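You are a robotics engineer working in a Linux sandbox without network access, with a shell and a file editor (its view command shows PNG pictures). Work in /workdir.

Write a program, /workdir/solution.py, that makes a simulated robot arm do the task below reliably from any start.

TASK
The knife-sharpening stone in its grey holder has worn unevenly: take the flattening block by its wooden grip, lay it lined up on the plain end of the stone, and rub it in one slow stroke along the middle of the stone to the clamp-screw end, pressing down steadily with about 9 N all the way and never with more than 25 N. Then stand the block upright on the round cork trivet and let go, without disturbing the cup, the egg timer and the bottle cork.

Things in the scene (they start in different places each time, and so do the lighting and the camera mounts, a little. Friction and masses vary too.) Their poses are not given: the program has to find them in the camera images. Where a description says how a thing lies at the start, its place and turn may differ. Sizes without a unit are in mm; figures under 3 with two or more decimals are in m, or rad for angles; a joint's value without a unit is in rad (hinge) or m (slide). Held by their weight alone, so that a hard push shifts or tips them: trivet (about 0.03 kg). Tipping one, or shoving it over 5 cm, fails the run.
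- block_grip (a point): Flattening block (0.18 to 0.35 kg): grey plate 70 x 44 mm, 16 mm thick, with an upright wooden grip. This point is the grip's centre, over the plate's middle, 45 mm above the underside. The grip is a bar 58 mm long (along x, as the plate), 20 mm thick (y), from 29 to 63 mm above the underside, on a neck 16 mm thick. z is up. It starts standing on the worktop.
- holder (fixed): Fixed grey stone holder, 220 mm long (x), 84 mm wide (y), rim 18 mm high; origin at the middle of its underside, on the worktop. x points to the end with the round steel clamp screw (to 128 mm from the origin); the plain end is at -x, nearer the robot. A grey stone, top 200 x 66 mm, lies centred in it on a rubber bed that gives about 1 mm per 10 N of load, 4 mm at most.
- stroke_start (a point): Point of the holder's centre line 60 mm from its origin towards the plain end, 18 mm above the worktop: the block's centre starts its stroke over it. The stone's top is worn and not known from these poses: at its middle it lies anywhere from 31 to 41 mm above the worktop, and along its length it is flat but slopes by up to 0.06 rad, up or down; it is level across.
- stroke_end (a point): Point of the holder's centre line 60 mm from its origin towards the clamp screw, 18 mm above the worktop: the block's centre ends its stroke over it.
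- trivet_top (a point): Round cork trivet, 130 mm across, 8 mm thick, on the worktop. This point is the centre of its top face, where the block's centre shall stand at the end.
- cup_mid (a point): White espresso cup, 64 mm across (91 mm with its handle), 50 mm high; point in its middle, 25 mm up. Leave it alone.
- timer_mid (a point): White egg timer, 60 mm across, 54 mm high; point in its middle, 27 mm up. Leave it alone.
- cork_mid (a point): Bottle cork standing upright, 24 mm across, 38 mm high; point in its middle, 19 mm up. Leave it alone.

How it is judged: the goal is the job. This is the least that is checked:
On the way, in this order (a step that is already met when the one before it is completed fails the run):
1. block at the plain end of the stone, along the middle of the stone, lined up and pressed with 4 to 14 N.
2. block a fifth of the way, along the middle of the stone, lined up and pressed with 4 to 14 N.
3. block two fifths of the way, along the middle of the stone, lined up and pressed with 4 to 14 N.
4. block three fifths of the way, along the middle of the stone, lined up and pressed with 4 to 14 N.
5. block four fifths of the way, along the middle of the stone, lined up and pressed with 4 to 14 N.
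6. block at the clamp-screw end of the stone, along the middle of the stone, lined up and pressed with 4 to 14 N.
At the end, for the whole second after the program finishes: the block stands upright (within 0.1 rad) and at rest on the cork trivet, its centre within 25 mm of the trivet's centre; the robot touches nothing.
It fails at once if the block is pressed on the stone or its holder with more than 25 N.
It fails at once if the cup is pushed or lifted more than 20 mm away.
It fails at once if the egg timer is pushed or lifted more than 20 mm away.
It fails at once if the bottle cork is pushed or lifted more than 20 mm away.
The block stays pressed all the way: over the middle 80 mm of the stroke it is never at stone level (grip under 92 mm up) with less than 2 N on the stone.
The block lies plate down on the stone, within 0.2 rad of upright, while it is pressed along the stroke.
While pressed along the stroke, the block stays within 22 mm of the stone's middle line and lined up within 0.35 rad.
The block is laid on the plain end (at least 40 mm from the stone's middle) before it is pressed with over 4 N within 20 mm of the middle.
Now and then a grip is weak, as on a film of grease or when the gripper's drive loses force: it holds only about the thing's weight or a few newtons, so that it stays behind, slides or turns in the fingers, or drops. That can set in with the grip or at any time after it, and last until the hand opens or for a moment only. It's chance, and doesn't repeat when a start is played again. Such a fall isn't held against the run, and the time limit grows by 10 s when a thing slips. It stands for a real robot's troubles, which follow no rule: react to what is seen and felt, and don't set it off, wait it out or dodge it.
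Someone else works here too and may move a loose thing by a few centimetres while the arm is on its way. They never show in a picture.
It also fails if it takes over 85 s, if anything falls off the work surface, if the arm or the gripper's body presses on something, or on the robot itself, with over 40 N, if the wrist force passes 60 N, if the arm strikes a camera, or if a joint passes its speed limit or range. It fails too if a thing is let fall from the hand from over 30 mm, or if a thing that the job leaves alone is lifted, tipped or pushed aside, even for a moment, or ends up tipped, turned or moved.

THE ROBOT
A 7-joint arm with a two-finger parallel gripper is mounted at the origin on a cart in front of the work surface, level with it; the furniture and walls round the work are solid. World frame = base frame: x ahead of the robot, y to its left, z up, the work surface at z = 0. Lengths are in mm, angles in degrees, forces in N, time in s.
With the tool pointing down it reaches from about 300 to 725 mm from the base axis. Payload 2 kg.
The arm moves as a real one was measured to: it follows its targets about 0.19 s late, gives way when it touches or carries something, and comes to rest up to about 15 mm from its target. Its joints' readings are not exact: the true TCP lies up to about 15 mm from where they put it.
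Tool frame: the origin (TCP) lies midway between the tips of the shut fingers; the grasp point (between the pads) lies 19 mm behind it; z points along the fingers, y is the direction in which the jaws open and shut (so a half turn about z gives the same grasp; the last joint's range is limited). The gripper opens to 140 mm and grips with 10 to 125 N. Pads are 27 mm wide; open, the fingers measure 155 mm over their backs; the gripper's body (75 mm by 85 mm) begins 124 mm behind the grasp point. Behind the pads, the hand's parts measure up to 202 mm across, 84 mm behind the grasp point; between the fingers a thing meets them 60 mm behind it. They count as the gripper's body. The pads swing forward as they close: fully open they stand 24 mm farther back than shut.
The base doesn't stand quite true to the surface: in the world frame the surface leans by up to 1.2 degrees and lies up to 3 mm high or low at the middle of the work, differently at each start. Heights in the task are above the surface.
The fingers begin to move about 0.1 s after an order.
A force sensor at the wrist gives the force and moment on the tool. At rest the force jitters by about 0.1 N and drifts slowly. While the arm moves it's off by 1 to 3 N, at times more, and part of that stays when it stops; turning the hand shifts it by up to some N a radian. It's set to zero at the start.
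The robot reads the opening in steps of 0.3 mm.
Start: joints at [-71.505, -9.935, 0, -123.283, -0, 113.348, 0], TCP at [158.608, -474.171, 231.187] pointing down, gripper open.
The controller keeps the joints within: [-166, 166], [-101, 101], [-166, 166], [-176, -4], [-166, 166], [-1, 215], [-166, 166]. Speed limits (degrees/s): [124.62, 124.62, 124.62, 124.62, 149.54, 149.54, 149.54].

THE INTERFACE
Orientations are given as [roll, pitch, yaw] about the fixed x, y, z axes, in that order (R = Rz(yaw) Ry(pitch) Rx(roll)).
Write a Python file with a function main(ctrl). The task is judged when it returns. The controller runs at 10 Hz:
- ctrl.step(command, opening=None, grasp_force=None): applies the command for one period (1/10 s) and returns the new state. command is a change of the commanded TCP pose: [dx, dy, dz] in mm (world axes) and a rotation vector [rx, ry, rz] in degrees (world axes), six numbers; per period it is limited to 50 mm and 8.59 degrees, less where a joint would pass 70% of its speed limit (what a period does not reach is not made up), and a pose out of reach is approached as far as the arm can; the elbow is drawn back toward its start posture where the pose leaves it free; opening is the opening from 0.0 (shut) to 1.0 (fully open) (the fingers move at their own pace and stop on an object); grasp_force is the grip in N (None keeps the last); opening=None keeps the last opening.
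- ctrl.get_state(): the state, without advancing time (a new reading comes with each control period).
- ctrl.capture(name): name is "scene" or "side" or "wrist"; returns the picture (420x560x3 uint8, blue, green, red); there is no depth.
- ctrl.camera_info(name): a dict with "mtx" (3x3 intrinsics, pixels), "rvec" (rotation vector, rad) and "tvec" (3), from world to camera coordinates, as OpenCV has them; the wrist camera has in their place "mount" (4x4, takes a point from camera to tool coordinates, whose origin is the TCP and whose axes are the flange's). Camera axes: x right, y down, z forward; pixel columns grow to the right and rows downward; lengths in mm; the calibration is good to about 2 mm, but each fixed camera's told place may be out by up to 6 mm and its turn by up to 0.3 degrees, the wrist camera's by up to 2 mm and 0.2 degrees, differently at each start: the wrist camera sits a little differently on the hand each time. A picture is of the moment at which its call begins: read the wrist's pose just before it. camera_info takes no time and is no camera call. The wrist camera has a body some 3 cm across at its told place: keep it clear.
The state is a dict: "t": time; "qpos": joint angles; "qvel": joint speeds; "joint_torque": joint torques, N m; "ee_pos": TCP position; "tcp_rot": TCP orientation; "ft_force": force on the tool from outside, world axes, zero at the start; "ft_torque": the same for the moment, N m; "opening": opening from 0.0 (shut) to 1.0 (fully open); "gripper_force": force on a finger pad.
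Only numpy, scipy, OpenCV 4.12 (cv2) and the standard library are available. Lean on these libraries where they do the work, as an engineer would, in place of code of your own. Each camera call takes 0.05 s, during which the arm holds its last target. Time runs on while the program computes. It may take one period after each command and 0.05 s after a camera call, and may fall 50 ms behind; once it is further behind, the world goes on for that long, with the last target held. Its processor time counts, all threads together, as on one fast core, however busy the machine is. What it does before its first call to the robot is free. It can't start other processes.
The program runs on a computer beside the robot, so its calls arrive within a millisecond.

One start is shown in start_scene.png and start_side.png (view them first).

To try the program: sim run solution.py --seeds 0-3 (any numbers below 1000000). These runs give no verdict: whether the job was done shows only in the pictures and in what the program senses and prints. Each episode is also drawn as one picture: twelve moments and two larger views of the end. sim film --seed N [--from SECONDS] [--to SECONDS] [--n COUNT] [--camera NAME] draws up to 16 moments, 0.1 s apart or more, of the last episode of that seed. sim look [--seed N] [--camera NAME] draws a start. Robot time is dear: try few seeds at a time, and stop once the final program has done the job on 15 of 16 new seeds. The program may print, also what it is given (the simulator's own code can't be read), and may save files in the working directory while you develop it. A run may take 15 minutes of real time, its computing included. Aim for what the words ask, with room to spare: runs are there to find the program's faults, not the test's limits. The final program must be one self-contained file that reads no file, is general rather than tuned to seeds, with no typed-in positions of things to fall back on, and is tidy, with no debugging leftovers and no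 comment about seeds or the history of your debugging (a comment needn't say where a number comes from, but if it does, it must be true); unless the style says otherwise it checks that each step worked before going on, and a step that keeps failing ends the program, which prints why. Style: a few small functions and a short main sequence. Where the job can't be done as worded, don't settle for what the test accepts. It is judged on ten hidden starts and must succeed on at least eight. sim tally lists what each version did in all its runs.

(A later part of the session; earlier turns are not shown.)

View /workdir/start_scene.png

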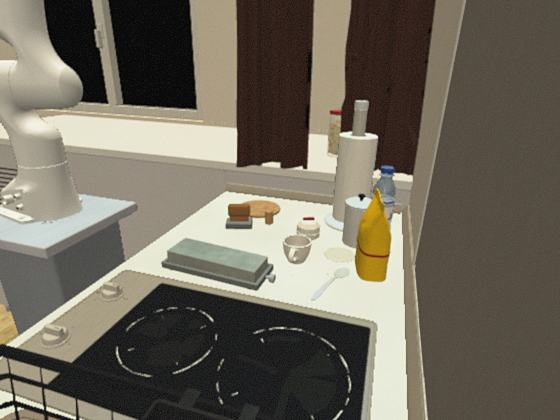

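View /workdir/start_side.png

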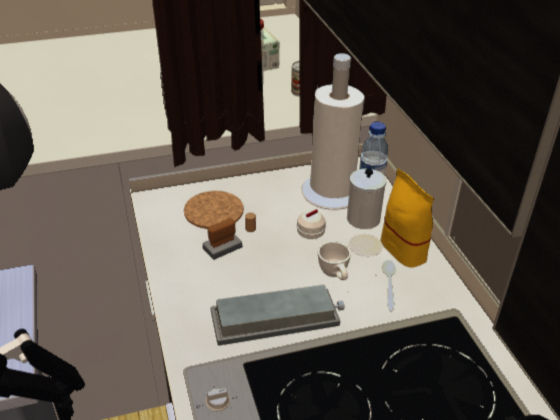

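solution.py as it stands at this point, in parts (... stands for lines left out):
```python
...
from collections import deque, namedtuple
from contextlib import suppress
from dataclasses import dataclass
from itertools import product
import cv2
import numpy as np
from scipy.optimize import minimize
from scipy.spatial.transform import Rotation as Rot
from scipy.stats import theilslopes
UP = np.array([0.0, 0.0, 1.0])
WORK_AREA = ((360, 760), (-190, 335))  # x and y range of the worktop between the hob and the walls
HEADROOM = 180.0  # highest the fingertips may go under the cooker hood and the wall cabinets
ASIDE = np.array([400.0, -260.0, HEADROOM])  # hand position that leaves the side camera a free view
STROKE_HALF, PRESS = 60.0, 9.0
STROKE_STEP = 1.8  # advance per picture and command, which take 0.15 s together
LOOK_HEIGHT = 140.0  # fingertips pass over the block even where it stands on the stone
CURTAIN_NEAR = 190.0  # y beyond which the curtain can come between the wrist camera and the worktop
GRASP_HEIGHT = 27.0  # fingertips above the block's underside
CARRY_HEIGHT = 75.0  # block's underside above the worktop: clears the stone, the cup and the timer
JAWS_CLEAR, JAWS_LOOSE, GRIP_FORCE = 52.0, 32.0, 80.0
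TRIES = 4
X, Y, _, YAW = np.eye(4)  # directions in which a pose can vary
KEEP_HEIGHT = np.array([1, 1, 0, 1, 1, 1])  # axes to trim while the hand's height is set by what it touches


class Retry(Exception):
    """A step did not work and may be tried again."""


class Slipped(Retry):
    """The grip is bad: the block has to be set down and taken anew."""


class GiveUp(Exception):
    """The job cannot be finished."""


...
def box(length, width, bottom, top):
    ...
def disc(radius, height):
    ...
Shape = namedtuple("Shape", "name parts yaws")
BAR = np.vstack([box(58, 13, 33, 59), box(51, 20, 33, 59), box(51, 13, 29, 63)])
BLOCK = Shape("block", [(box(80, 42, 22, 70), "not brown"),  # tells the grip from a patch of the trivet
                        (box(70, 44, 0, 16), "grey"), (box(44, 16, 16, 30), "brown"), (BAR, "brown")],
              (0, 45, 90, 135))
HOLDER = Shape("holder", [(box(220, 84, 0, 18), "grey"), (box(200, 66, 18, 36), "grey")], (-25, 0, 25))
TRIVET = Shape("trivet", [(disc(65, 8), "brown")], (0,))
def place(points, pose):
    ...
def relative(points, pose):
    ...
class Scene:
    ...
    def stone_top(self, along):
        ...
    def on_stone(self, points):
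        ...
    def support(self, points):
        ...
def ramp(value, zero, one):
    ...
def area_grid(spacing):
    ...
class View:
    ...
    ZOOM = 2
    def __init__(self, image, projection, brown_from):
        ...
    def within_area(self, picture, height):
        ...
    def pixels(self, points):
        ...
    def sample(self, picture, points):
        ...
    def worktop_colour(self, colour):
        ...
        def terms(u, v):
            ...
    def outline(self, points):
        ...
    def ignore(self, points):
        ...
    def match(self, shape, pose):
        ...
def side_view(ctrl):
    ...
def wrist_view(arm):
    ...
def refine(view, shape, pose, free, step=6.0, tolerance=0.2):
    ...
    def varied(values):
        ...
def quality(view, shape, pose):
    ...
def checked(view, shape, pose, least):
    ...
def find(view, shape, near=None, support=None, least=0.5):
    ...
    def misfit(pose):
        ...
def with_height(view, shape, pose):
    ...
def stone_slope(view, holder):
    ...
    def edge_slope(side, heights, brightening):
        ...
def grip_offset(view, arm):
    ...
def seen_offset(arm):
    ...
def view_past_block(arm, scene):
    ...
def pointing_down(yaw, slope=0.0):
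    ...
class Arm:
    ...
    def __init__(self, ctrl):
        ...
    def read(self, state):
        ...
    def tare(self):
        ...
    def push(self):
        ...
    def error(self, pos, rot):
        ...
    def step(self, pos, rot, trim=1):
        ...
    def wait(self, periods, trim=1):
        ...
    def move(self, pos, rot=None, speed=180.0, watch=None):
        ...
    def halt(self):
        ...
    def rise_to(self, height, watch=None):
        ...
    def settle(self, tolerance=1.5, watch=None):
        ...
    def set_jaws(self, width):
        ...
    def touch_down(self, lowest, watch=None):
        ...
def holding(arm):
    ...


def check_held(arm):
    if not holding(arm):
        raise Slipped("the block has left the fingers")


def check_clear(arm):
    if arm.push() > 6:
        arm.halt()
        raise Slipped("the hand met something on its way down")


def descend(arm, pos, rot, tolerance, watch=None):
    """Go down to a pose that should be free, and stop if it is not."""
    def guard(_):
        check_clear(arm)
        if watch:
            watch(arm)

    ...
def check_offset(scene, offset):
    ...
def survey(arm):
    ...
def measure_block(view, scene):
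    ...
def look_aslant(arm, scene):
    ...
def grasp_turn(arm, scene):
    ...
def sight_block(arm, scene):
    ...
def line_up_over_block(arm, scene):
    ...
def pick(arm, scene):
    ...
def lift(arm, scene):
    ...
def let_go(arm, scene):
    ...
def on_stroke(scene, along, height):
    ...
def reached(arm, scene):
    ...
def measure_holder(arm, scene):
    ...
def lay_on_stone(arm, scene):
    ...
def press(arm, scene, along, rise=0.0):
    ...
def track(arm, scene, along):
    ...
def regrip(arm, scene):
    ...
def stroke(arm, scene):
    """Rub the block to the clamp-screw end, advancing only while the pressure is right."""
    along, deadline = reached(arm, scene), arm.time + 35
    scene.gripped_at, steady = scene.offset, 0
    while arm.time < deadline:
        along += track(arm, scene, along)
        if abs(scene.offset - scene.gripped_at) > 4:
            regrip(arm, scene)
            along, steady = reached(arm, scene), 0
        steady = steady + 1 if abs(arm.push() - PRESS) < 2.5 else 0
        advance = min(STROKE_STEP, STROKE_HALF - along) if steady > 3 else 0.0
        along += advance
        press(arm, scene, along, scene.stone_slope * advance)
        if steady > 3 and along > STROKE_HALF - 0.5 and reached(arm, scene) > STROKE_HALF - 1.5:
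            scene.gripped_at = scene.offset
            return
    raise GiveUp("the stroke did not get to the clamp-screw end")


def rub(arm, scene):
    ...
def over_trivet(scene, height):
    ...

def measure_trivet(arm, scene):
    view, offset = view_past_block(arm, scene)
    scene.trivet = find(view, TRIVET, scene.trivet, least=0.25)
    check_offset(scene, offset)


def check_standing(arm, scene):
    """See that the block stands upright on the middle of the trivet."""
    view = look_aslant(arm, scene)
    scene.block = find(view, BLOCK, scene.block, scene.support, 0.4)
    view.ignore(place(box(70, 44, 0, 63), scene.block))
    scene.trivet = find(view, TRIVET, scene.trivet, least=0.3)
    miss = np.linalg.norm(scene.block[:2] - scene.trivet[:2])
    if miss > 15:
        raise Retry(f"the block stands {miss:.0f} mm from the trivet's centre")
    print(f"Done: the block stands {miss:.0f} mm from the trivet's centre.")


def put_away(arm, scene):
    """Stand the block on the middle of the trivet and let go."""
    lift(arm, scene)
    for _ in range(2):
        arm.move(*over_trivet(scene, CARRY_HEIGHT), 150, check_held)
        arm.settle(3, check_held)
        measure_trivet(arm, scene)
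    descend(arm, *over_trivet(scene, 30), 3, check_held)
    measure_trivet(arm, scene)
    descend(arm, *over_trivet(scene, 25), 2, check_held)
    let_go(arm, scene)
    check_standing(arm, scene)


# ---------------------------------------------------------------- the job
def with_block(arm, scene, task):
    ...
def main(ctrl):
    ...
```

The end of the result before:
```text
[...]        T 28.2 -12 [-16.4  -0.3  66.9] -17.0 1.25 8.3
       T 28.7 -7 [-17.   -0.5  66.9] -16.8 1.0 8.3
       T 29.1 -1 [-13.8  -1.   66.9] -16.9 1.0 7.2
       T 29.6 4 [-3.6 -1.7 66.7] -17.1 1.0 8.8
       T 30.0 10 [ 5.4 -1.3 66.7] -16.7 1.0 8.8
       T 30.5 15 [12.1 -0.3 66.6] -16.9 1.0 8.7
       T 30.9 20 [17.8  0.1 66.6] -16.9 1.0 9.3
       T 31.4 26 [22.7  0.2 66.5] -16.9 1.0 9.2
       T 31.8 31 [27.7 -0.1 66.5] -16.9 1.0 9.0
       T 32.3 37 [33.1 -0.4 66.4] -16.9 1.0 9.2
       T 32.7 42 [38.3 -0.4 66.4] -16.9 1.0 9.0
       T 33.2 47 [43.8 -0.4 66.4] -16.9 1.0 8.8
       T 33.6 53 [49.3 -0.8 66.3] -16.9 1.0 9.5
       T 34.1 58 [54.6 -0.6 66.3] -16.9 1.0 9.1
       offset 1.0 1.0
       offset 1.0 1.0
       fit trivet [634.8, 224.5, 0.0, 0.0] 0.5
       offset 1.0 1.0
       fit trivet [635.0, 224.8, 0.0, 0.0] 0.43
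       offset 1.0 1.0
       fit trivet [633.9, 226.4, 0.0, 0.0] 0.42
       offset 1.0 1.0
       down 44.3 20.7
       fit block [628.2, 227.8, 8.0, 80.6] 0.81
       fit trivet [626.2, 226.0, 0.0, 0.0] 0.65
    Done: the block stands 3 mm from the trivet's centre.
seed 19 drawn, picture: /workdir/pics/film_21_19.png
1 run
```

```bash
cd /workdir; python3 - <<'E'
s=open('solution.py').read()
s=s.replace('''    scene.gripped_at, steady = scene.offset, 0
''','''    scene.gripped_at, steady, record = scene.offset, 0, []
''').replace('''        if steady > 3 and along > STROKE_HALF - 0.5 and reached(arm, scene) > STROKE_HALF - 1.5:
            scene.gripped_at = scene.offset
''','''        if record or advance:
            record.append((reached(arm, scene), relative(arm.pos, scene.holder)[1], arm.push()))
        if steady > 3 and along > STROKE_HALF - 0.5 and reached(arm, scene) > STROKE_HALF - 1.5:
            places, sideways, forces = np.transpose(record)
            print(f"Stroke from {places[0]:.0f} to {places[-1]:.0f} mm with {forces.min():.1f} to "
                  f"{forces.max():.1f} N, at most {np.abs(sideways).max():.0f} mm off the centre line.")
            scene.gripped_at = scene.offset
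''')
s=s.replace('''    check_standing(arm, scene)


''','''    check_standing(arm, scene)
    arm.move(np.r_[arm.pos[0], min(arm.pos[1], CURTAIN_NEAR - 40), LOOK_HEIGHT])


''')
s=s.replace('"""The grip is bad: the block has to be set down and taken anew."""','"""The block is not where it should be in the hand: it has to be left and taken anew."""')
s=s.replace('''def check_clear(arm):
    if arm.push() > 6:
        arm.halt()
        raise Slipped("the hand met something on its way down")


''','').replace('''        check_clear(arm)
''','''        if arm.push() > 6:
            raise Slipped("the hand met something on its way down")
''')
open('dev/sol_dev.py','w').write(s)
open('solution.py','w').write(''.join(l for l in s.splitlines(True) if '# DEV' not in l))
E
cat solution.py; awk 'length>120' solution.py
```

```bash
cd /workdir; sim run solution.py --seeds 100-105
```

```text
"""Rub the flattening block once along the stone, then stand it on the trivet.

Units are mm, degrees, N and s. A thing's pose is [x, y, z, yaw] of the middle of its underside.
The side camera finds things roughly; the wrist camera then measures them from close by, which
cancels most of the error in the arm's own readings.
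"""
from collections import deque, namedtuple
from contextlib import suppress
from dataclasses import dataclass
from itertools import product

import cv2
import numpy as np
from scipy.optimize import minimize
from scipy.spatial.transform import Rotation as Rot
from scipy.stats import theilslopes

UP = np.array([0.0, 0.0, 1.0])
WORK_AREA = ((360, 760), (-190, 335))  # x and y range of the worktop between the hob and the walls
HEADROOM = 180.0  # highest the fingertips may go under the cooker hood and the wall cabinets
ASIDE = np.array([400.0, -260.0, HEADROOM])  # hand position that leaves the side camera a free view
STROKE_HALF, PRESS = 60.0, 9.0
STROKE_STEP = 1.8  # advance per picture and command, which take 0.15 s together
LOOK_HEIGHT = 140.0  # fingertips pass over the block even where it stands on the stone
CURTAIN_NEAR = 190.0  # y beyond which the curtain can come between the wrist camera and the worktop
GRASP_HEIGHT = 27.0  # fingertips above the block's underside
CARRY_HEIGHT = 75.0  # block's underside above the worktop: clears the stone, the cup and the timer
JAWS_CLEAR, JAWS_LOOSE, GRIP_FORCE = 52.0, 32.0, 80.0
TRIES = 4
X, Y, _, YAW = np.eye(4)  # directions in which a pose can vary
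KEEP_HEIGHT = np.array([1, 1, 0, 1, 1, 1])  # axes to trim while the hand's height is set by what it touches


class Retry(Exception):
    """A step did not work and may be tried again."""


class Slipped(Retry):
    """The block is not where it should be in the hand: it has to be left and taken anew."""


class GiveUp(Exception):
    """The job cannot be finished."""


# ---------------------------------------------------------------- shapes

def box(length, width, bottom, top):
    return np.array(list(product((-length / 2, length / 2), (-width / 2, width / 2), (bottom, top))))


def disc(radius, height):
    angles = np.linspace(0, 2 * np.pi, 40, endpoint=False)
    return np.array([(radius * np.cos(a), radius * np.sin(a), z) for a in angles for z in (0, height)])


# parts: convex (corners, colour) pairs, later ones hiding earlier ones; yaws: turns a search starts from
Shape = namedtuple("Shape", "name parts yaws")
BAR = np.vstack([box(58, 13, 33, 59), box(51, 20, 33, 59), box(51, 13, 29, 63)])
BLOCK = Shape("block", [(box(80, 42, 22, 70), "not brown"),  # tells the grip from a patch of the trivet
                        (box(70, 44, 0, 16), "grey"), (box(44, 16, 16, 30), "brown"), (BAR, "brown")],
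              (0, 45, 90, 135))
HOLDER = Shape("holder", [(box(220, 84, 0, 18), "grey"), (box(200, 66, 18, 36), "grey")], (-25, 0, 25))
TRIVET = Shape("trivet", [(disc(65, 8), "brown")], (0,))


def place(points, pose):
    """Points given in a thing's frame, in the world frame."""
    c, s = np.cos(np.radians(pose[3])), np.sin(np.radians(pose[3]))
    return np.asarray(points) @ [[c, s, 0], [-s, c, 0], [0, 0, 1]] + pose[:3]


def relative(points, pose):
    """World points in a thing's frame."""
    return place(np.asarray(points) - pose[:3], [0, 0, 0, -pose[3]])


@dataclass
class Scene:
    holder: np.ndarray
    trivet: np.ndarray
    block: np.ndarray
    stone_slope: float  # rise per mm towards the clamp screw
    stone_height: float = 36.0  # of its top at the middle: the middle of its range until it has been touched
    held: bool = False
    offset: float = 0.0  # of the held block's centre from the fingers, along its grip
    gripped_at: float = None  # the first offset seen with the present grip

    def stone_top(self, along):
        return self.holder[2] + self.stone_height + self.stone_slope * along

    def on_stone(self, points):
        return (np.abs(relative(points, self.holder)[..., :2]) < (100, 33)).all(-1)

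    def support(self, points):
        """The height at which a block would stand at these places."""
        on_trivet = np.linalg.norm(points[..., :2] - self.trivet[:2], axis=-1) < 65
        return np.where(self.on_stone(points), self.stone_top(relative(points, self.holder)[..., 0]), 8 * on_trivet)


# ---------------------------------------------------------------- seeing

def ramp(value, zero, one):
    return np.clip((value - zero) / (one - zero), 0, 1)


def area_grid(spacing):
    x, y = np.meshgrid(*(np.arange(*limits, spacing, dtype=float) for limits in WORK_AREA))
    return np.c_[x.ravel(), y.ravel(), np.zeros(x.size)]


class View:
    """One picture, as maps of the evidence (-1 to 1) for grey and for brown things in the work area."""
    ZOOM = 2

    def __init__(self, image, projection, brown_from):
        self.projection = projection
        colour = np.log(image.astype(np.float32) + 4)
        colour -= self.worktop_colour(colour)
        self.light = colour.mean(2)
        self.brown = ramp(colour @ np.float32([-0.4, -0.6, 1.0]), brown_from - 0.05, brown_from + 0.05)
        grey = ramp(colour.min(2), -0.07, -0.2) * (1 - self.brown)
        seen = ramp(self.light, -1.8, -1.4)  # the fingers and the curtain are nearly black
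        self.maps = {"grey": self.within_area(seen * (2 * grey - 1) + 0.2 * (1 - seen), 16),
                     "brown": self.within_area(seen * (2 * self.brown - 1) + 0.2 * (1 - seen), 65),
                     "not brown": self.within_area(-0.6 * seen * self.brown, 65)}

    def within_area(self, picture, height):
        """The picture enlarged, and blank where it cannot show a thing of that height in the work area."""
        picture = cv2.resize(picture, None, fx=self.ZOOM, fy=self.ZOOM)
        corners = np.array(list(product(*WORK_AREA, (0, height))))
        return picture * cv2.fillConvexPoly(np.zeros_like(picture), self.outline(corners), 1)

    def pixels(self, points):
        h = points @ self.projection[:, :3].T + self.projection[:, 3]
        return h[..., :2] / np.maximum(h[..., 2:], 1)

    def sample(self, picture, points):
        """The picture's values at an array of world points; 0 outside it."""
        uv = self.pixels(points).astype(np.float32).reshape(1, -1, 2)
        return cv2.remap(picture, uv, None, cv2.INTER_LINEAR).reshape(points.shape[:-1])

    def worktop_colour(self, colour):
        """A smooth picture of the bare worktop, to take the lighting out."""
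        height, width = colour.shape[:2]
        uv = self.pixels(area_grid(8)).round().astype(int)
        uv = uv[((uv >= 0) & (uv < (width, height))).all(1)]
        uv = uv[colour[uv[:, 1], uv[:, 0]].mean(1) > np.log(100)]
        if len(uv) < 100:
            raise Retry("the worktop is not in view")
        values = colour[uv[:, 1], uv[:, 0]]

        def terms(u, v):
            u, v = u / width - 0.5, v / height - 0.5
            return np.stack([np.ones_like(u), u, v, u * u, u * v, v * v], -1)

        a = terms(*uv.T)
        level = np.percentile(values, 75, axis=0)
        bare = np.abs(values - level).max(1) < 0.15
        for _ in range(3):
            fit = np.linalg.solve(a[bare].T @ a[bare] + 0.02 * np.eye(6), a[bare].T @ (values[bare] - level))
            bare = np.abs(values - level - a @ fit).max(1) < 0.05
        coarse = terms(*np.meshgrid(np.arange(4.5, width, 10), np.arange(4.5, height, 10))) @ fit + level
        return cv2.resize(coarse.astype(np.float32), (width, height))

    def outline(self, points):
        return cv2.convexHull(((self.pixels(points) + 0.5) * self.ZOOM - 0.5).round().astype(np.int32))

    def ignore(self, points):
        for picture in self.maps.values():
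            cv2.fillConvexPoly(picture, self.outline(points), 0)

    def match(self, shape, pose):
        """The evidence summed over the shape's silhouette."""
        outlines = [self.outline(place(corners, pose)) for corners, _ in shape.parts]
        x, y, w, h = cv2.boundingRect(np.vstack(outlines))
        rows, columns = slice(max(y, 0), max(y + h, 0)), slice(max(x, 0), max(x + w, 0))
        total = 0.0
        for name, picture in self.maps.items():
            patch = picture[rows, columns]
            if patch.size and any(colour == name for _, colour in shape.parts):
                mask = np.zeros(patch.shape, np.uint8)
                for outline, (_, colour) in zip(outlines, shape.parts):
                    cv2.fillConvexPoly(mask, outline - (columns.start, rows.start), int(colour == name))
                total += cv2.mean(patch, mask)[0] * cv2.countNonZero(mask)
        return total


def side_view(ctrl):
    info = ctrl.camera_info("side")
    rotation = Rot.from_rotvec(np.ravel(info["rvec"])).as_matrix()
    return View(ctrl.capture("side"), info["mtx"] @ np.c_[rotation, np.ravel(info["tvec"])], 0.26)


def wrist_view(arm):
    info = arm.ctrl.camera_info("wrist")
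    hand = np.eye(4)
    hand[:3, :3], hand[:3, 3] = arm.rot.as_matrix(), arm.pos
    return View(arm.ctrl.capture("wrist"), info["mtx"] @ np.linalg.inv(hand @ info["mount"])[:3], 0.19)


def refine(view, shape, pose, free, step=6.0, tolerance=0.2):
    """Shift a pose along the free directions, by at most five steps, to fit the picture."""
    def varied(values):
        return pose + values @ np.array(free)

    simplex = np.vstack([np.zeros(len(free)), step * np.eye(len(free))])
    best = minimize(lambda values: -view.match(shape, varied(values)), simplex[0], method="Nelder-Mead",
                    bounds=[(-5 * step, 5 * step)] * len(free),
                    options=dict(initial_simplex=simplex, xatol=tolerance, fatol=np.inf, maxfev=200))
    return varied(best.x)


def quality(view, shape, pose):
    """The mean evidence over the shape's silhouette: near 1 for a good fit in full view."""
    body = np.vstack([corners for corners, colour in shape.parts if colour != "not brown"])
    return view.match(shape, pose) / max(cv2.contourArea(view.outline(place(body, pose))), 1)


def checked(view, shape, pose, least):
    if quality(view, shape, pose) < least:
        raise Retry(f"the {shape.name} is not to be seen")
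    return pose


def find(view, shape, near=None, support=None, least=0.5):
    """Search the work area, or 80 mm round a pose, for a shape standing on the worktop or on a support."""
    def misfit(pose):
        return -view.match(shape, pose)

    spots = area_grid(6 if shape is BLOCK else 16)
    if support:
        spots[:, 2] = support(spots)
    if near is not None:
        spots = spots[np.linalg.norm(spots[:, :2] - near[:2], axis=1) < 80]
    if shape is BLOCK:
        spots = spots[view.sample(view.brown, spots + 55 * UP) > 0.5]
    guesses = sorted((np.r_[spot, yaw] for spot in spots for yaw in shape.yaws), key=misfit)
    free, fits = [X, Y, YAW] if len(shape.yaws) > 1 else [X, Y], []
    while guesses and len(fits) < 5:
        fits.append(refine(view, shape, guesses[0], free, 6, 1))
        guesses = [guess for guess in guesses if np.linalg.norm(guess - guesses[0]) > 35]
    if not fits:
        raise Retry(f"the {shape.name} is not to be seen")
    return checked(view, shape, refine(view, shape, min(fits, key=misfit), free), least)


def with_height(view, shape, pose):
    """The pose with its height fitted too, which a close view gives by the thing's apparent size."""
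    sight = -np.linalg.solve(view.projection[:, :3], view.projection[:, 3]) - pose[:3]
    for step in (4, 1.5):
        pose = refine(view, shape, pose, [X, Y, np.r_[sight / sight[2], 0], YAW], step, 0.1)
    return pose


def stone_slope(view, holder):
    """The slope of the stone's top: that of its near edge against the holder's foot, in the side view."""
    along = np.arange(-88.0, 89.0, 4.0)

    def edge_slope(side, heights, brightening):
        points = np.array([[(x, side, z) for z in heights] for x in along])
        light = cv2.GaussianBlur(view.sample(view.light, place(points, holder)), (9, 3), 0)
        return theilslopes(heights[np.argmax(brightening * np.gradient(light, axis=1), axis=1)], along)[0]

    slope = edge_slope(-33, np.arange(17, 53, 0.25), 1) - edge_slope(-42, np.arange(-8, 8, 0.25), -1)
    return float(np.clip(slope, -0.06, 0.06))


def grip_offset(view, arm):
    """Where the held block sits along its grip, read from the grip's near end; None if that is hidden.

    A block that sinks or turns in the fingers changes this reading too.
    """
    along = np.arange(0, -60, -0.25)
    points = np.array([(x, y, GRASP_HEIGHT - 30) for y in (-2, 0, 2) for x in along])
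    strip = (arm.rot.apply(points) + arm.pos).reshape(3, -1, 3)
    brown, light = view.sample(view.brown, strip).mean(0), view.sample(view.light, strip).mean(0)
    end = np.argmax(brown < 0.5)
    if light[:end + 8].min() < -1.75 or brown.min() >= 0.5:
        return None
    return along[end] + 28


def seen_offset(arm):
    try:
        return grip_offset(wrist_view(arm), arm)
    except Retry:
        return None


def view_past_block(arm, scene):
    """A wrist view with the held block left out, and that block's offset in the fingers."""
    view = wrist_view(arm)
    block = box(76, 50, 0, 66) * (1, 1, -1) + (scene.offset, 0, GRASP_HEIGHT)
    view.ignore(arm.rot.apply(block) + arm.pos)
    return view, grip_offset(view, arm)


# ---------------------------------------------------------------- moving

def pointing_down(yaw, slope=0.0):
    return Rot.from_euler("xyz", [180, -np.degrees(slope), yaw], degrees=True)


class Arm:
    """Follows goal poses, and trims its commands so that the measured pose gets there."""

    def __init__(self, ctrl):
        self.ctrl = ctrl
        self.forces = deque(maxlen=6)
        self.read(ctrl.get_state())
        self.goal = self.sent = (self.pos, self.rot)
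        self.recent_goals = deque([self.goal] * 3, maxlen=3)  # the arm is two periods late
        self.trim = np.zeros(6)
        self.jaws_goal = self.jaws
        self.zero = 0.0

    def read(self, state):
        self.time, self.pos, self.jaws = state["t"], np.array(state["ee_pos"]), 140 * state["opening"]
        self.rot = Rot.from_euler("xyz", state["tcp_rot"], degrees=True)
        self.forces.append(state["ft_force"][2])

    def tare(self):
        self.zero = np.mean(self.forces)

    def push(self):
        """The upward force on the hand since the last tare."""
        return (self.forces[-1] + self.forces[-2]) / 2 - self.zero

    def error(self, pos, rot):
        return np.r_[pos - self.pos, (rot * self.rot.inv()).as_rotvec(degrees=True)]

    def step(self, pos, rot, trim=1):
        """One control period; trim says which of the six axes are free to be trimmed."""
        change = 0.25 * np.clip(self.error(*self.recent_goals[0]), -4, 4) * trim
        limit = np.array([30, 30, 30, 6, 6, 6])
        self.trim = np.clip(self.trim + change, -limit, limit)
        target = (pos + self.trim[:3], Rot.from_rotvec(self.trim[3:], degrees=True) * rot)
        command = np.r_[target[0] - self.sent[0], (target[1] * self.sent[1].inv()).as_rotvec(degrees=True)]
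        self.read(self.ctrl.step(command, min(self.jaws_goal / 140, 1.0), GRIP_FORCE))
        self.goal, self.sent = (np.array(pos), rot), target
        self.recent_goals.append(self.goal)

    def wait(self, periods, trim=1):
        for _ in range(periods):
            self.step(*self.goal, trim)

    def move(self, pos, rot=None, speed=180.0, watch=None):
        start, start_rot = self.goal
        rotation = np.zeros(3) if rot is None else (rot * start_rot.inv()).as_rotvec(degrees=True)
        periods = int(10 * max(np.linalg.norm(pos - start) / speed, np.linalg.norm(rotation) / 42)) + 4
        for u in (1 - np.cos(np.linspace(0, np.pi, periods + 1)[1:])) / 2:
            self.step(start + u * (pos - start), Rot.from_rotvec(u * rotation, degrees=True) * start_rot)
            if watch:
                watch(self)

    def halt(self):
        """Aim for the height the hand really has, which ends any pressing."""
        self.goal = (np.r_[self.goal[0][:2], self.pos[2]], self.goal[1])
        self.recent_goals.extend([self.goal] * 3)

    def rise_to(self, height, watch=None):
        self.halt()
        self.move(np.r_[self.goal[0][:2], max(height, self.pos[2])], speed=90, watch=watch)
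        self.settle(6, watch)

    def settle(self, tolerance=1.5, watch=None):
        for period in range(12):
            self.wait(1)
            if watch:
                watch(self)
            if period >= 2 and np.linalg.norm(self.error(*self.goal)[:3]) < tolerance:
                break

    def set_jaws(self, width):
        self.jaws_goal = width
        self.wait(5, trim=0)

    def touch_down(self, lowest, watch=None):
        """Lower the hand slowly until it is carried by something."""
        self.tare()
        while self.push() < 3.5:
            if self.pos[2] < lowest:
                raise Retry("nothing was felt under the block")
            self.step(self.goal[0] - 1.5 * UP, self.goal[1], KEEP_HEIGHT)
            if watch:
                watch(self)


def holding(arm):
    return 14 < arm.jaws < 24


def check_held(arm):
    if not holding(arm):
        raise Slipped("the block has left the fingers")


def descend(arm, pos, rot, tolerance, watch=None):
    """Go down to a pose that should be free, and stop if it is not."""
    def guard(_):
        if arm.push() > 6:
            raise Slipped("the hand met something on its way down")
        if watch:
            watch(arm)

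    arm.tare()
    arm.move(pos, rot, 45, guard)
    arm.settle(tolerance, guard)


def check_offset(scene, offset):
    """Take in a new reading of the held block's place, unless it shows a slip."""
    if offset is None:
        return
    if scene.gripped_at is None:
        scene.gripped_at = offset
    if abs(offset - scene.gripped_at) > 2 or abs(offset) > 14:
        raise Slipped("the block has shifted in the fingers")
    scene.offset = offset


# ---------------------------------------------------------------- taking and leaving the block

def survey(arm):
    """Find everything with the side camera, then measure the holder from above."""
    view = side_view(arm.ctrl)
    holder, trivet, block = (find(view, shape, least=0.4) for shape in (HOLDER, TRIVET, BLOCK))
    scene = Scene(holder, trivet, block, stone_slope(view, holder))
    arm.move(ASIDE, pointing_down(-35), 280)
    arm.move(holder[:3] + (15, -18, HEADROOM), pointing_down(0), 280)
    arm.wait(4)
    view = wrist_view(arm)
    scene.holder = with_height(view, HOLDER, find(view, HOLDER, holder))
    return scene


def measure_block(view, scene):
    """Update the block's pose. Its height is fitted only where the plate's whole outline shows."""
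    block = find(view, BLOCK, scene.block, scene.support, 0.45)
    if not scene.on_stone(block[:3]) and quality(view, BLOCK, block) > 0.75:
        block = with_height(view, BLOCK, block)
    scene.block = block


def look_aslant(arm, scene):
    """A wrist view of the block from a slant, as the curtain may hide it from above."""
    arm.move(np.r_[scene.block[:2], LOOK_HEIGHT], Rot.from_euler("x", 35, degrees=True) * pointing_down(90))
    arm.wait(4)
    return wrist_view(arm)


def grasp_turn(arm, scene):
    """Of the hand's turns that fit the grip and suit the wrist, the one nearest to its present turn."""
    present = arm.goal[1].as_euler("xyz", degrees=True)[2]
    yaws = [yaw for yaw in scene.block[3] + 180 * np.arange(-2, 3) if -60 < yaw < 135]
    yaw = min(yaws, key=lambda yaw: abs(yaw - present))
    return pointing_down(yaw, scene.stone_slope * scene.on_stone(scene.block[:3]))


def sight_block(arm, scene):
    """Find the block near where it should be: from above, else from a slant, else with the side camera."""
    arm.jaws_goal = JAWS_CLEAR
    if scene.block[1] < CURTAIN_NEAR:
        arm.move(np.r_[scene.block[:2], LOOK_HEIGHT], grasp_turn(arm, scene))
        arm.wait(3)
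        with suppress(Retry):
            return measure_block(wrist_view(arm), scene)
    with suppress(Retry):
        return measure_block(look_aslant(arm, scene), scene)
    arm.move(np.r_[arm.pos[:2], HEADROOM])
    arm.move(ASIDE, pointing_down(0), 280)
    scene.block = find(side_view(arm.ctrl), BLOCK, support=scene.support)
    return measure_block(look_aslant(arm, scene), scene)


def line_up_over_block(arm, scene):
    """Bring the open hand just over the grip, and follow the block if it has been moved."""
    for _ in range(3):
        arm.move(scene.block[:3] + 88 * UP, grasp_turn(arm, scene))
        arm.settle(2.5)
        try:
            measure_block(wrist_view(arm), scene)
        except Retry:
            print("No view of the block from above; going by the last one.")
            return
        if np.linalg.norm(scene.block[:2] - arm.pos[:2]) < 6:
            return


def pick(arm, scene):
    """Take the block by its grip and lift it."""
    sight_block(arm, scene)
    line_up_over_block(arm, scene)
    descend(arm, scene.block[:3] + GRASP_HEIGHT * UP, grasp_turn(arm, scene), 1.5)
    arm.set_jaws(0)
    if 24 < arm.jaws < 48:  # the fingertips have caught the plate
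        arm.set_jaws(JAWS_CLEAR)
        arm.rise_to(arm.pos[2] + 8)
        arm.set_jaws(0)
    if not holding(arm):
        raise Retry(f"the fingers closed to {arm.jaws:.0f} mm, not on the grip")
    scene.held, scene.offset, scene.gripped_at = True, 0.0, None
    lift(arm, scene)


def lift(arm, scene):
    """Raise the block to carrying height and check that it came along."""
    check_offset(scene, seen_offset(arm))
    arm.rise_to(GRASP_HEIGHT + CARRY_HEIGHT, check_held)
    check_offset(scene, seen_offset(arm))


def let_go(arm, scene):
    """Set the block down if it is in the fingers, open them and rise clear of it."""
    scene.block = np.r_[arm.pos[:2], scene.support(arm.pos), arm.rot.as_euler("xyz", degrees=True)[2]]
    arm.halt()
    if scene.held and holding(arm):
        arm.wait(4)
        arm.touch_down(0)
        arm.halt()
    arm.set_jaws(JAWS_CLEAR)
    scene.held = False
    arm.rise_to(LOOK_HEIGHT)


# ---------------------------------------------------------------- the stroke

def on_stroke(scene, along, height):
    """The hand's pose that puts the block's centre over a point of the stone's centre line."""
    pos = place([along - scene.offset, 0, 0], scene.holder)
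    return np.r_[pos[:2], height], pointing_down(scene.holder[3], scene.stone_slope)


def reached(arm, scene):
    """How far along the stone the held block's centre is."""
    return relative(arm.pos, scene.holder)[0] + scene.offset


def measure_holder(arm, scene):
    view, offset = view_past_block(arm, scene)
    check_offset(scene, offset)
    scene.holder = checked(view, HOLDER, refine(view, HOLDER, scene.holder, [X, Y, YAW], 4), 0.2)


def lay_on_stone(arm, scene):
    """Carry the block to the plain end of the stone and lay it down there, lined up."""
    touching = scene.stone_top(-STROKE_HALF) + GRASP_HEIGHT
    arm.move(*on_stroke(scene, -STROKE_HALF, GRASP_HEIGHT + CARRY_HEIGHT), 150, check_held)
    arm.settle(3, check_held)
    measure_holder(arm, scene)
    descend(arm, *on_stroke(scene, -STROKE_HALF, touching + 14), 2, check_held)
    measure_holder(arm, scene)
    descend(arm, *on_stroke(scene, -STROKE_HALF, touching + 12), 1, check_held)
    arm.touch_down(touching - 30, check_held)
    scene.stone_height += arm.pos[2] - touching
    if abs(reached(arm, scene) + STROKE_HALF) > 7:
        raise Retry("the block came down beside its starting place")


def press(arm, scene, along, rise=0.0):
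    """One period of force control with the block at a place along the stone."""
    height = arm.goal[0][2] + rise + np.clip(0.3 * (arm.push() - PRESS), -1.5, 3)
    arm.step(*on_stroke(scene, along, height), KEEP_HEIGHT)
    if arm.push() > 20 or arm.pos[2] < scene.stone_top(along) + GRASP_HEIGHT - 25:
        arm.rise_to(arm.pos[2] + 5)
        raise GiveUp("the pressure on the stone could not be held")


def track(arm, scene, along):
    """Update the holder's pose and the block's offset from a new picture; returns the offset's change."""
    view, offset = view_past_block(arm, scene)
    plain_end_in_view = along < 15
    seen = refine(view, HOLDER, scene.holder, [X, Y, YAW] if plain_end_in_view else [Y], 1.5, 0.3)
    scene.holder += 0.3 * (seen - scene.holder)
    change = 0.0 if offset is None else offset - scene.offset
    scene.offset += change
    return change


def regrip(arm, scene):
    """Renew a weak grip in mid-stroke, keeping the block pressed if that can be done."""
    along = reached(arm, scene)
    if abs(scene.offset) < 14:
        print(f"At {arm.time:.1f} s: the block slides in the fingers; gripping anew with the fingertips on its plate.")
        for width in (0, JAWS_LOOSE, 0):
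            arm.jaws_goal = width
            for _ in range(5):
                press(arm, scene, along)
    else:
        print(f"At {arm.time:.1f} s: the fingers near the grip's end; letting go to grip its middle.")
        arm.halt()
        arm.set_jaws(JAWS_LOOSE)
        arm.rise_to(arm.pos[2] + 7)
        arm.jaws_goal, scene.offset = JAWS_CLEAR, 0.0
        arm.move(*on_stroke(scene, along, arm.goal[0][2]), 40)
        arm.settle()
        arm.set_jaws(0)
    if not holding(arm):
        raise GiveUp("the block could not be gripped anew in mid-stroke")
    track(arm, scene, along)
    scene.gripped_at = scene.offset


def stroke(arm, scene):
    """Rub the block to the clamp-screw end, advancing only while the pressure is right."""
    along, deadline = reached(arm, scene), arm.time + 35
    scene.gripped_at, steady, record = scene.offset, 0, []
    while arm.time < deadline:
        along += track(arm, scene, along)
        if abs(scene.offset - scene.gripped_at) > 4:
            regrip(arm, scene)
            along, steady = reached(arm, scene), 0
        steady = steady + 1 if abs(arm.push() - PRESS) < 2.5 else 0
        advance = min(STROKE_STEP, STROKE_HALF - along) if steady > 3 else 0.0
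        along += advance
        press(arm, scene, along, scene.stone_slope * advance)
        if record or advance:
            record.append((reached(arm, scene), relative(arm.pos, scene.holder)[1], arm.push()))
        if steady > 3 and along > STROKE_HALF - 0.5 and reached(arm, scene) > STROKE_HALF - 1.5:
            places, sideways, forces = np.transpose(record)
            print(f"Stroke from {places[0]:.0f} to {places[-1]:.0f} mm with {forces.min():.1f} to "
                  f"{forces.max():.1f} N, at most {np.abs(sideways).max():.0f} mm off the centre line.")
            scene.gripped_at = scene.offset
            return
    raise GiveUp("the stroke did not get to the clamp-screw end")


def rub(arm, scene):
    lay_on_stone(arm, scene)
    stroke(arm, scene)


# ---------------------------------------------------------------- putting the block away

def over_trivet(scene, height):
    """The hand's pose with the block over the trivet, turned so that the camera stays clear of the curtain."""
    yaw = 80
    pos = place([-scene.offset, 0, 0], np.r_[scene.trivet[:3], yaw])
    return np.r_[pos[:2], GRASP_HEIGHT + height], pointing_down(yaw)


def measure_trivet(arm, scene):
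    view, offset = view_past_block(arm, scene)
    scene.trivet = find(view, TRIVET, scene.trivet, least=0.25)
    check_offset(scene, offset)


def check_standing(arm, scene):
    """See that the block stands upright on the middle of the trivet."""
    view = look_aslant(arm, scene)
    scene.block = find(view, BLOCK, scene.block, scene.support, 0.4)
    view.ignore(place(box(70, 44, 0, 63), scene.block))
    scene.trivet = find(view, TRIVET, scene.trivet, least=0.3)
    miss = np.linalg.norm(scene.block[:2] - scene.trivet[:2])
    if miss > 15:
        raise Retry(f"the block stands {miss:.0f} mm from the trivet's centre")
    print(f"Done: the block stands {miss:.0f} mm from the trivet's centre.")


def put_away(arm, scene):
    """Stand the block on the middle of the trivet and let go."""
    lift(arm, scene)
    for _ in range(2):
        arm.move(*over_trivet(scene, CARRY_HEIGHT), 150, check_held)
        arm.settle(3, check_held)
        measure_trivet(arm, scene)
    descend(arm, *over_trivet(scene, 30), 3, check_held)
    measure_trivet(arm, scene)
    descend(arm, *over_trivet(scene, 25), 2, check_held)
    let_go(arm, scene)
    check_standing(arm, scene)
    arm.move(np.r_[arm.pos[0], min(arm.pos[1], CURTAIN_NEAR - 40), LOOK_HEIGHT])


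# ---------------------------------------------------------------- the job

def with_block(arm, scene, task):
    """Do a task with the block in hand, taking the block up again after a mishap."""
    for _ in range(TRIES):
        try:
            if not scene.held:
                pick(arm, scene)
            return task(arm, scene)
        except Retry as trouble:
            print(f"At {arm.time:.1f} s: {trouble}.")
            if isinstance(trouble, Slipped) or not scene.held:
                let_go(arm, scene)
    raise GiveUp(f"'{task.__name__}' failed {TRIES} times")


def main(ctrl):
    arm = Arm(ctrl)
    try:
        scene = survey(arm)
        with_block(arm, scene, rub)
        with_block(arm, scene, put_away)
    except (Retry, GiveUp) as reason:
        print(f"Stopped: {reason}.")
```

```text
seed 100: ran (50.61 s, 1.61 s of it while the program computed)
  peaks (forces smoothed over 0.04 s; joint_speed as a share of its limit): {'wrist_N': 7.15, 'joint_speed': 0.42}
  printed:
    Stroke from -60 to 59 mm with 8.2 to 9.6 N, at most 1 mm off the centre line.
    Done: the block stands 3 mm from the trivet's centre.
seed 101: ran (52.98 s, 1.98 s of it while the program computed)
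  peaks (forces smoothed over 0.04 s; joint_speed as a share of its limit): {'wrist_N': 10.86, 'joint_speed': 0.65}
  printed:
    Stroke from -60 to 59 mm with 8.1 to 9.8 N, at most 1 mm off the centre line.
    Done: the block stands 2 mm from the trivet's centre.
seed 102: ran (49.26 s, 1.66 s of it while the program computed)
  peaks (forces smoothed over 0.04 s; joint_speed as a share of its limit): {'wrist_N': 9.5, 'joint_speed': 0.43}; upsets: ['block was moved 26 mm at 5.8 s']
  printed:
    Stroke from -60 to 59 mm with 8.1 to 9.9 N, at most 1 mm off the centre line.
    Done: the block stands 3 mm from the trivet's centre.
seed 103: ran (50.13 s, 1.43 s of it while the program computed)
  peaks (forces smoothed over 0.04 s; joint_speed as a share of its limit): {'wrist_N': 8.23, 'joint_speed': 0.6}; upsets: ['block was moved 18 mm at 5.4 s']
  printed:
    Stroke from -59 to 59 mm with 8.2 to 10.4 N, at most 2 mm off the centre line.
    Done: the block stands 3 mm from the trivet's centre.
seed 104: ran (46.33 s, 1.52 s of it while the program computed)
  peaks (forces smoothed over 0.04 s; joint_speed as a share of its limit): {'wrist_N': 7.59, 'joint_speed': 0.51}
  printed:
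    Stroke from -58 to 59 mm with 8.4 to 10.0 N, at most 2 mm off the centre line.
    Done: the block stands 3 mm from the trivet's centre.
seed 105: ran (52.38 s, 2.23 s of it while the program computed)
  peaks (forces smoothed over 0.04 s; joint_speed as a share of its limit): {'wrist_N': 9.24, 'joint_speed': 0.65}; upsets: ['block was moved 29 mm at 5.7 s']
  printed:
    Stroke from -59 to 59 mm with 8.4 to 10.4 N, at most 1 mm off the centre line.
    Done: the block stands 1 mm from the trivet's centre.
seed 100 drawn, picture: /workdir/pics/film_27_100.png
seed 101 drawn, picture: /workdir/pics/film_27_101.png
seed 102 drawn, picture: /workdir/pics/film_27_102.png
seed 103 drawn, picture: /workdir/pics/film_27_103.png
seed 104 drawn, picture: /workdir/pics/film_27_104.png
seed 105 drawn, picture: /workdir/pics/film_27_105.png
6 run
```

View /workdir/pics/film_27_101.png

View /workdir/pics/film_27_105.png

```bash
cd /workdir; sim run solution.py --seeds 106-110
```

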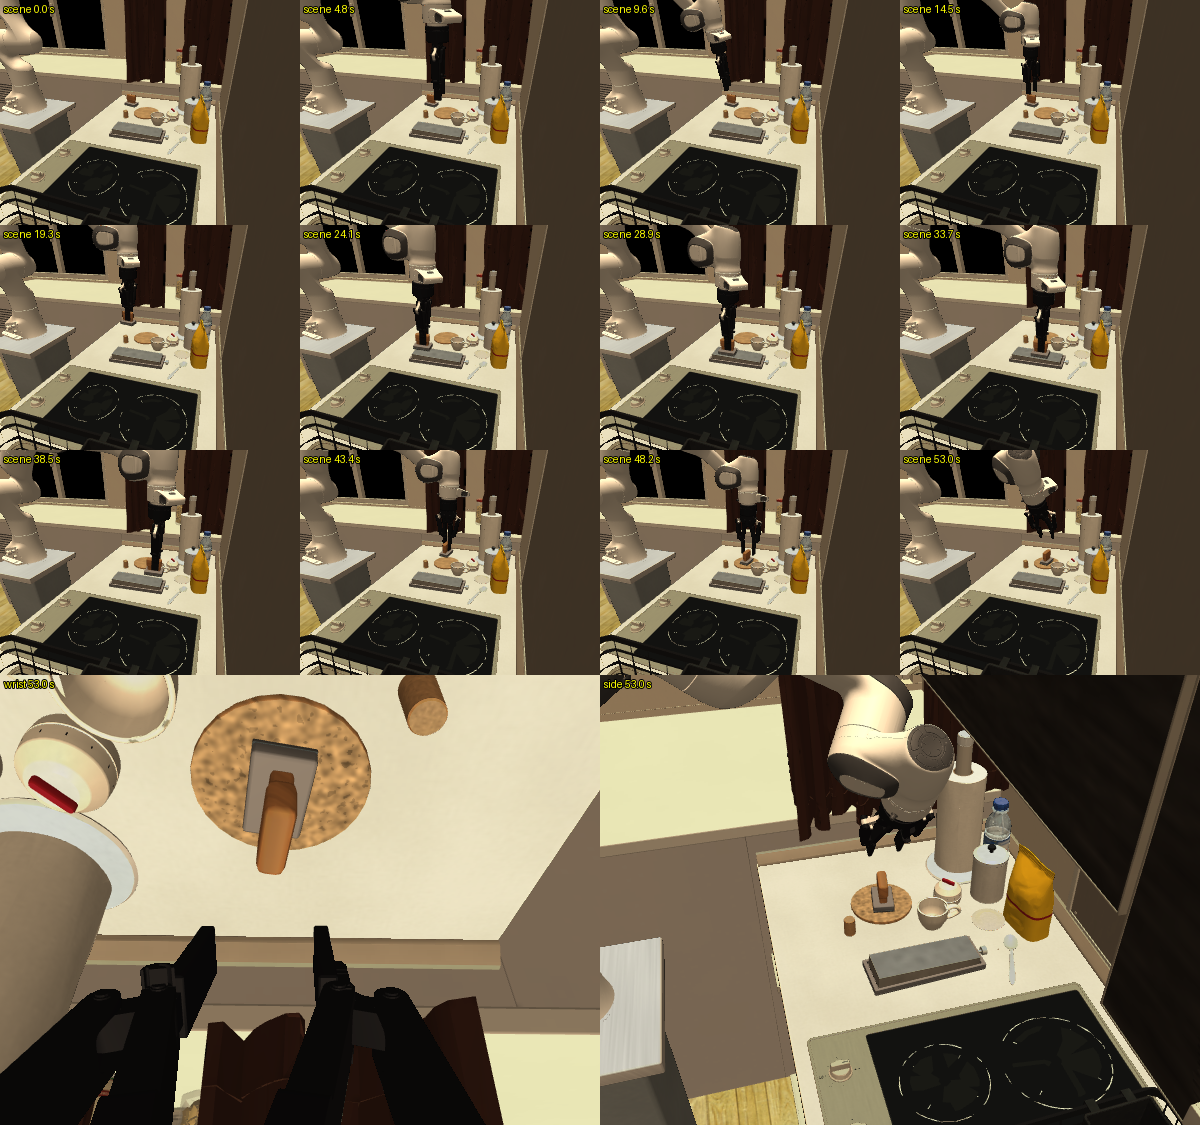

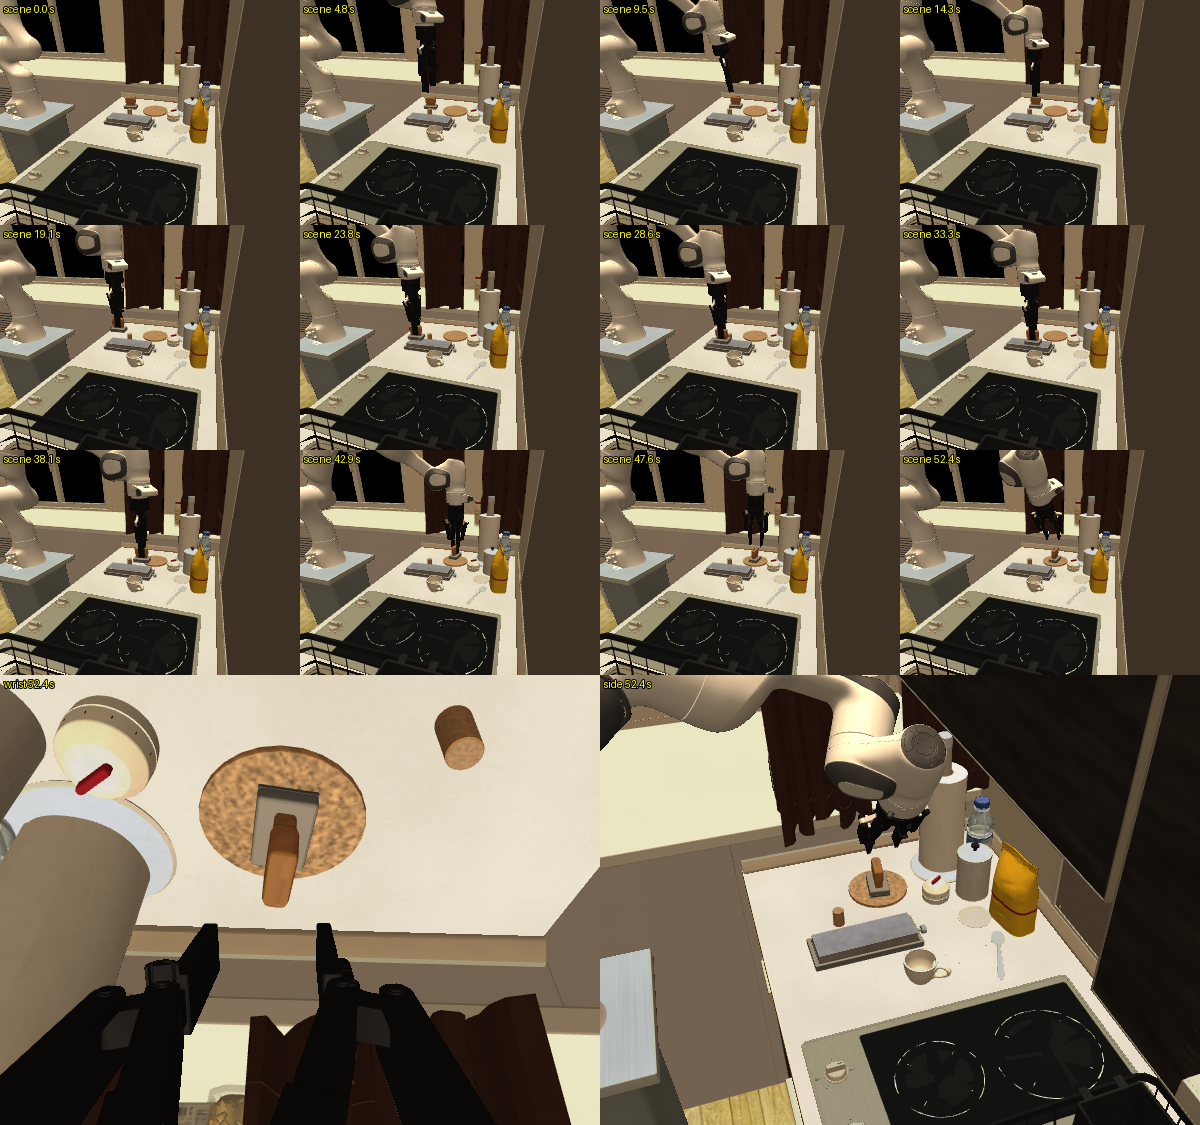

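```text
seed 106: ran (50.4 s, 1.4 s of it while the program computed)
  peaks (forces smoothed over 0.04 s; joint_speed as a share of its limit): {'wrist_N': 8.42, 'joint_speed': 0.46}
  printed:
    Stroke from -58 to 59 mm with 8.4 to 9.9 N, at most 1 mm off the centre line.
    Done: the block stands 4 mm from the trivet's centre.
seed 107: ran (48.04 s, 1.44 s of it while the program computed)
  peaks (forces smoothed over 0.04 s; joint_speed as a share of its limit): {'wrist_N': 7.4, 'joint_speed': 0.5}
  printed:
    Stroke from -59 to 59 mm with 8.3 to 10.5 N, at most 1 mm off the centre line.
    Done: the block stands 2 mm from the trivet's centre.
seed 108: ran (56.73 s, 1.77 s of it while the program computed)
  peaks (forces smoothed over 0.04 s; joint_speed as a share of its limit): {'wrist_N': 7.99, 'joint_speed': 0.43}; upsets: ['block was moved 27 mm at 4.8 s']
  printed:
    At 12.0 s: the block has left the fingers.
    Stroke from -60 to 59 mm with 8.1 to 10.0 N, at most 1 mm off the centre line.
    Done: the block stands 5 mm from the trivet's centre.
seed 109: ran (47.97 s, 1.52 s of it while the program computed)
  peaks (forces smoothed over 0.04 s; joint_speed as a share of its limit): {'wrist_N': 8.59, 'joint_speed': 0.52}
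  printed:
    Stroke from -60 to 59 mm with 8.2 to 10.0 N, at most 1 mm off the centre line.
    Done: the block stands 2 mm from the trivet's centre.
seed 110: ran (47.66 s, 1.36 s of it while the program computed)
  peaks (forces smoothed over 0.04 s; joint_speed as a share of its limit): {'wrist_N': 7.7, 'joint_speed': 0.53}
  printed:
    Stroke from -60 to 59 mm with 8.4 to 9.9 N, at most 1 mm off the centre line.
    Done: the block stands 3 mm from the trivet's centre.
seed 106 drawn, picture: /workdir/pics/film_32_106.png
seed 107 drawn, picture: /workdir/pics/film_32_107.png
seed 108 drawn, picture: /workdir/pics/film_32_108.png
seed 109 drawn, picture: /workdir/pics/film_32_109.png
seed 110 drawn, picture: /workdir/pics/film_32_110.png
5 run
```

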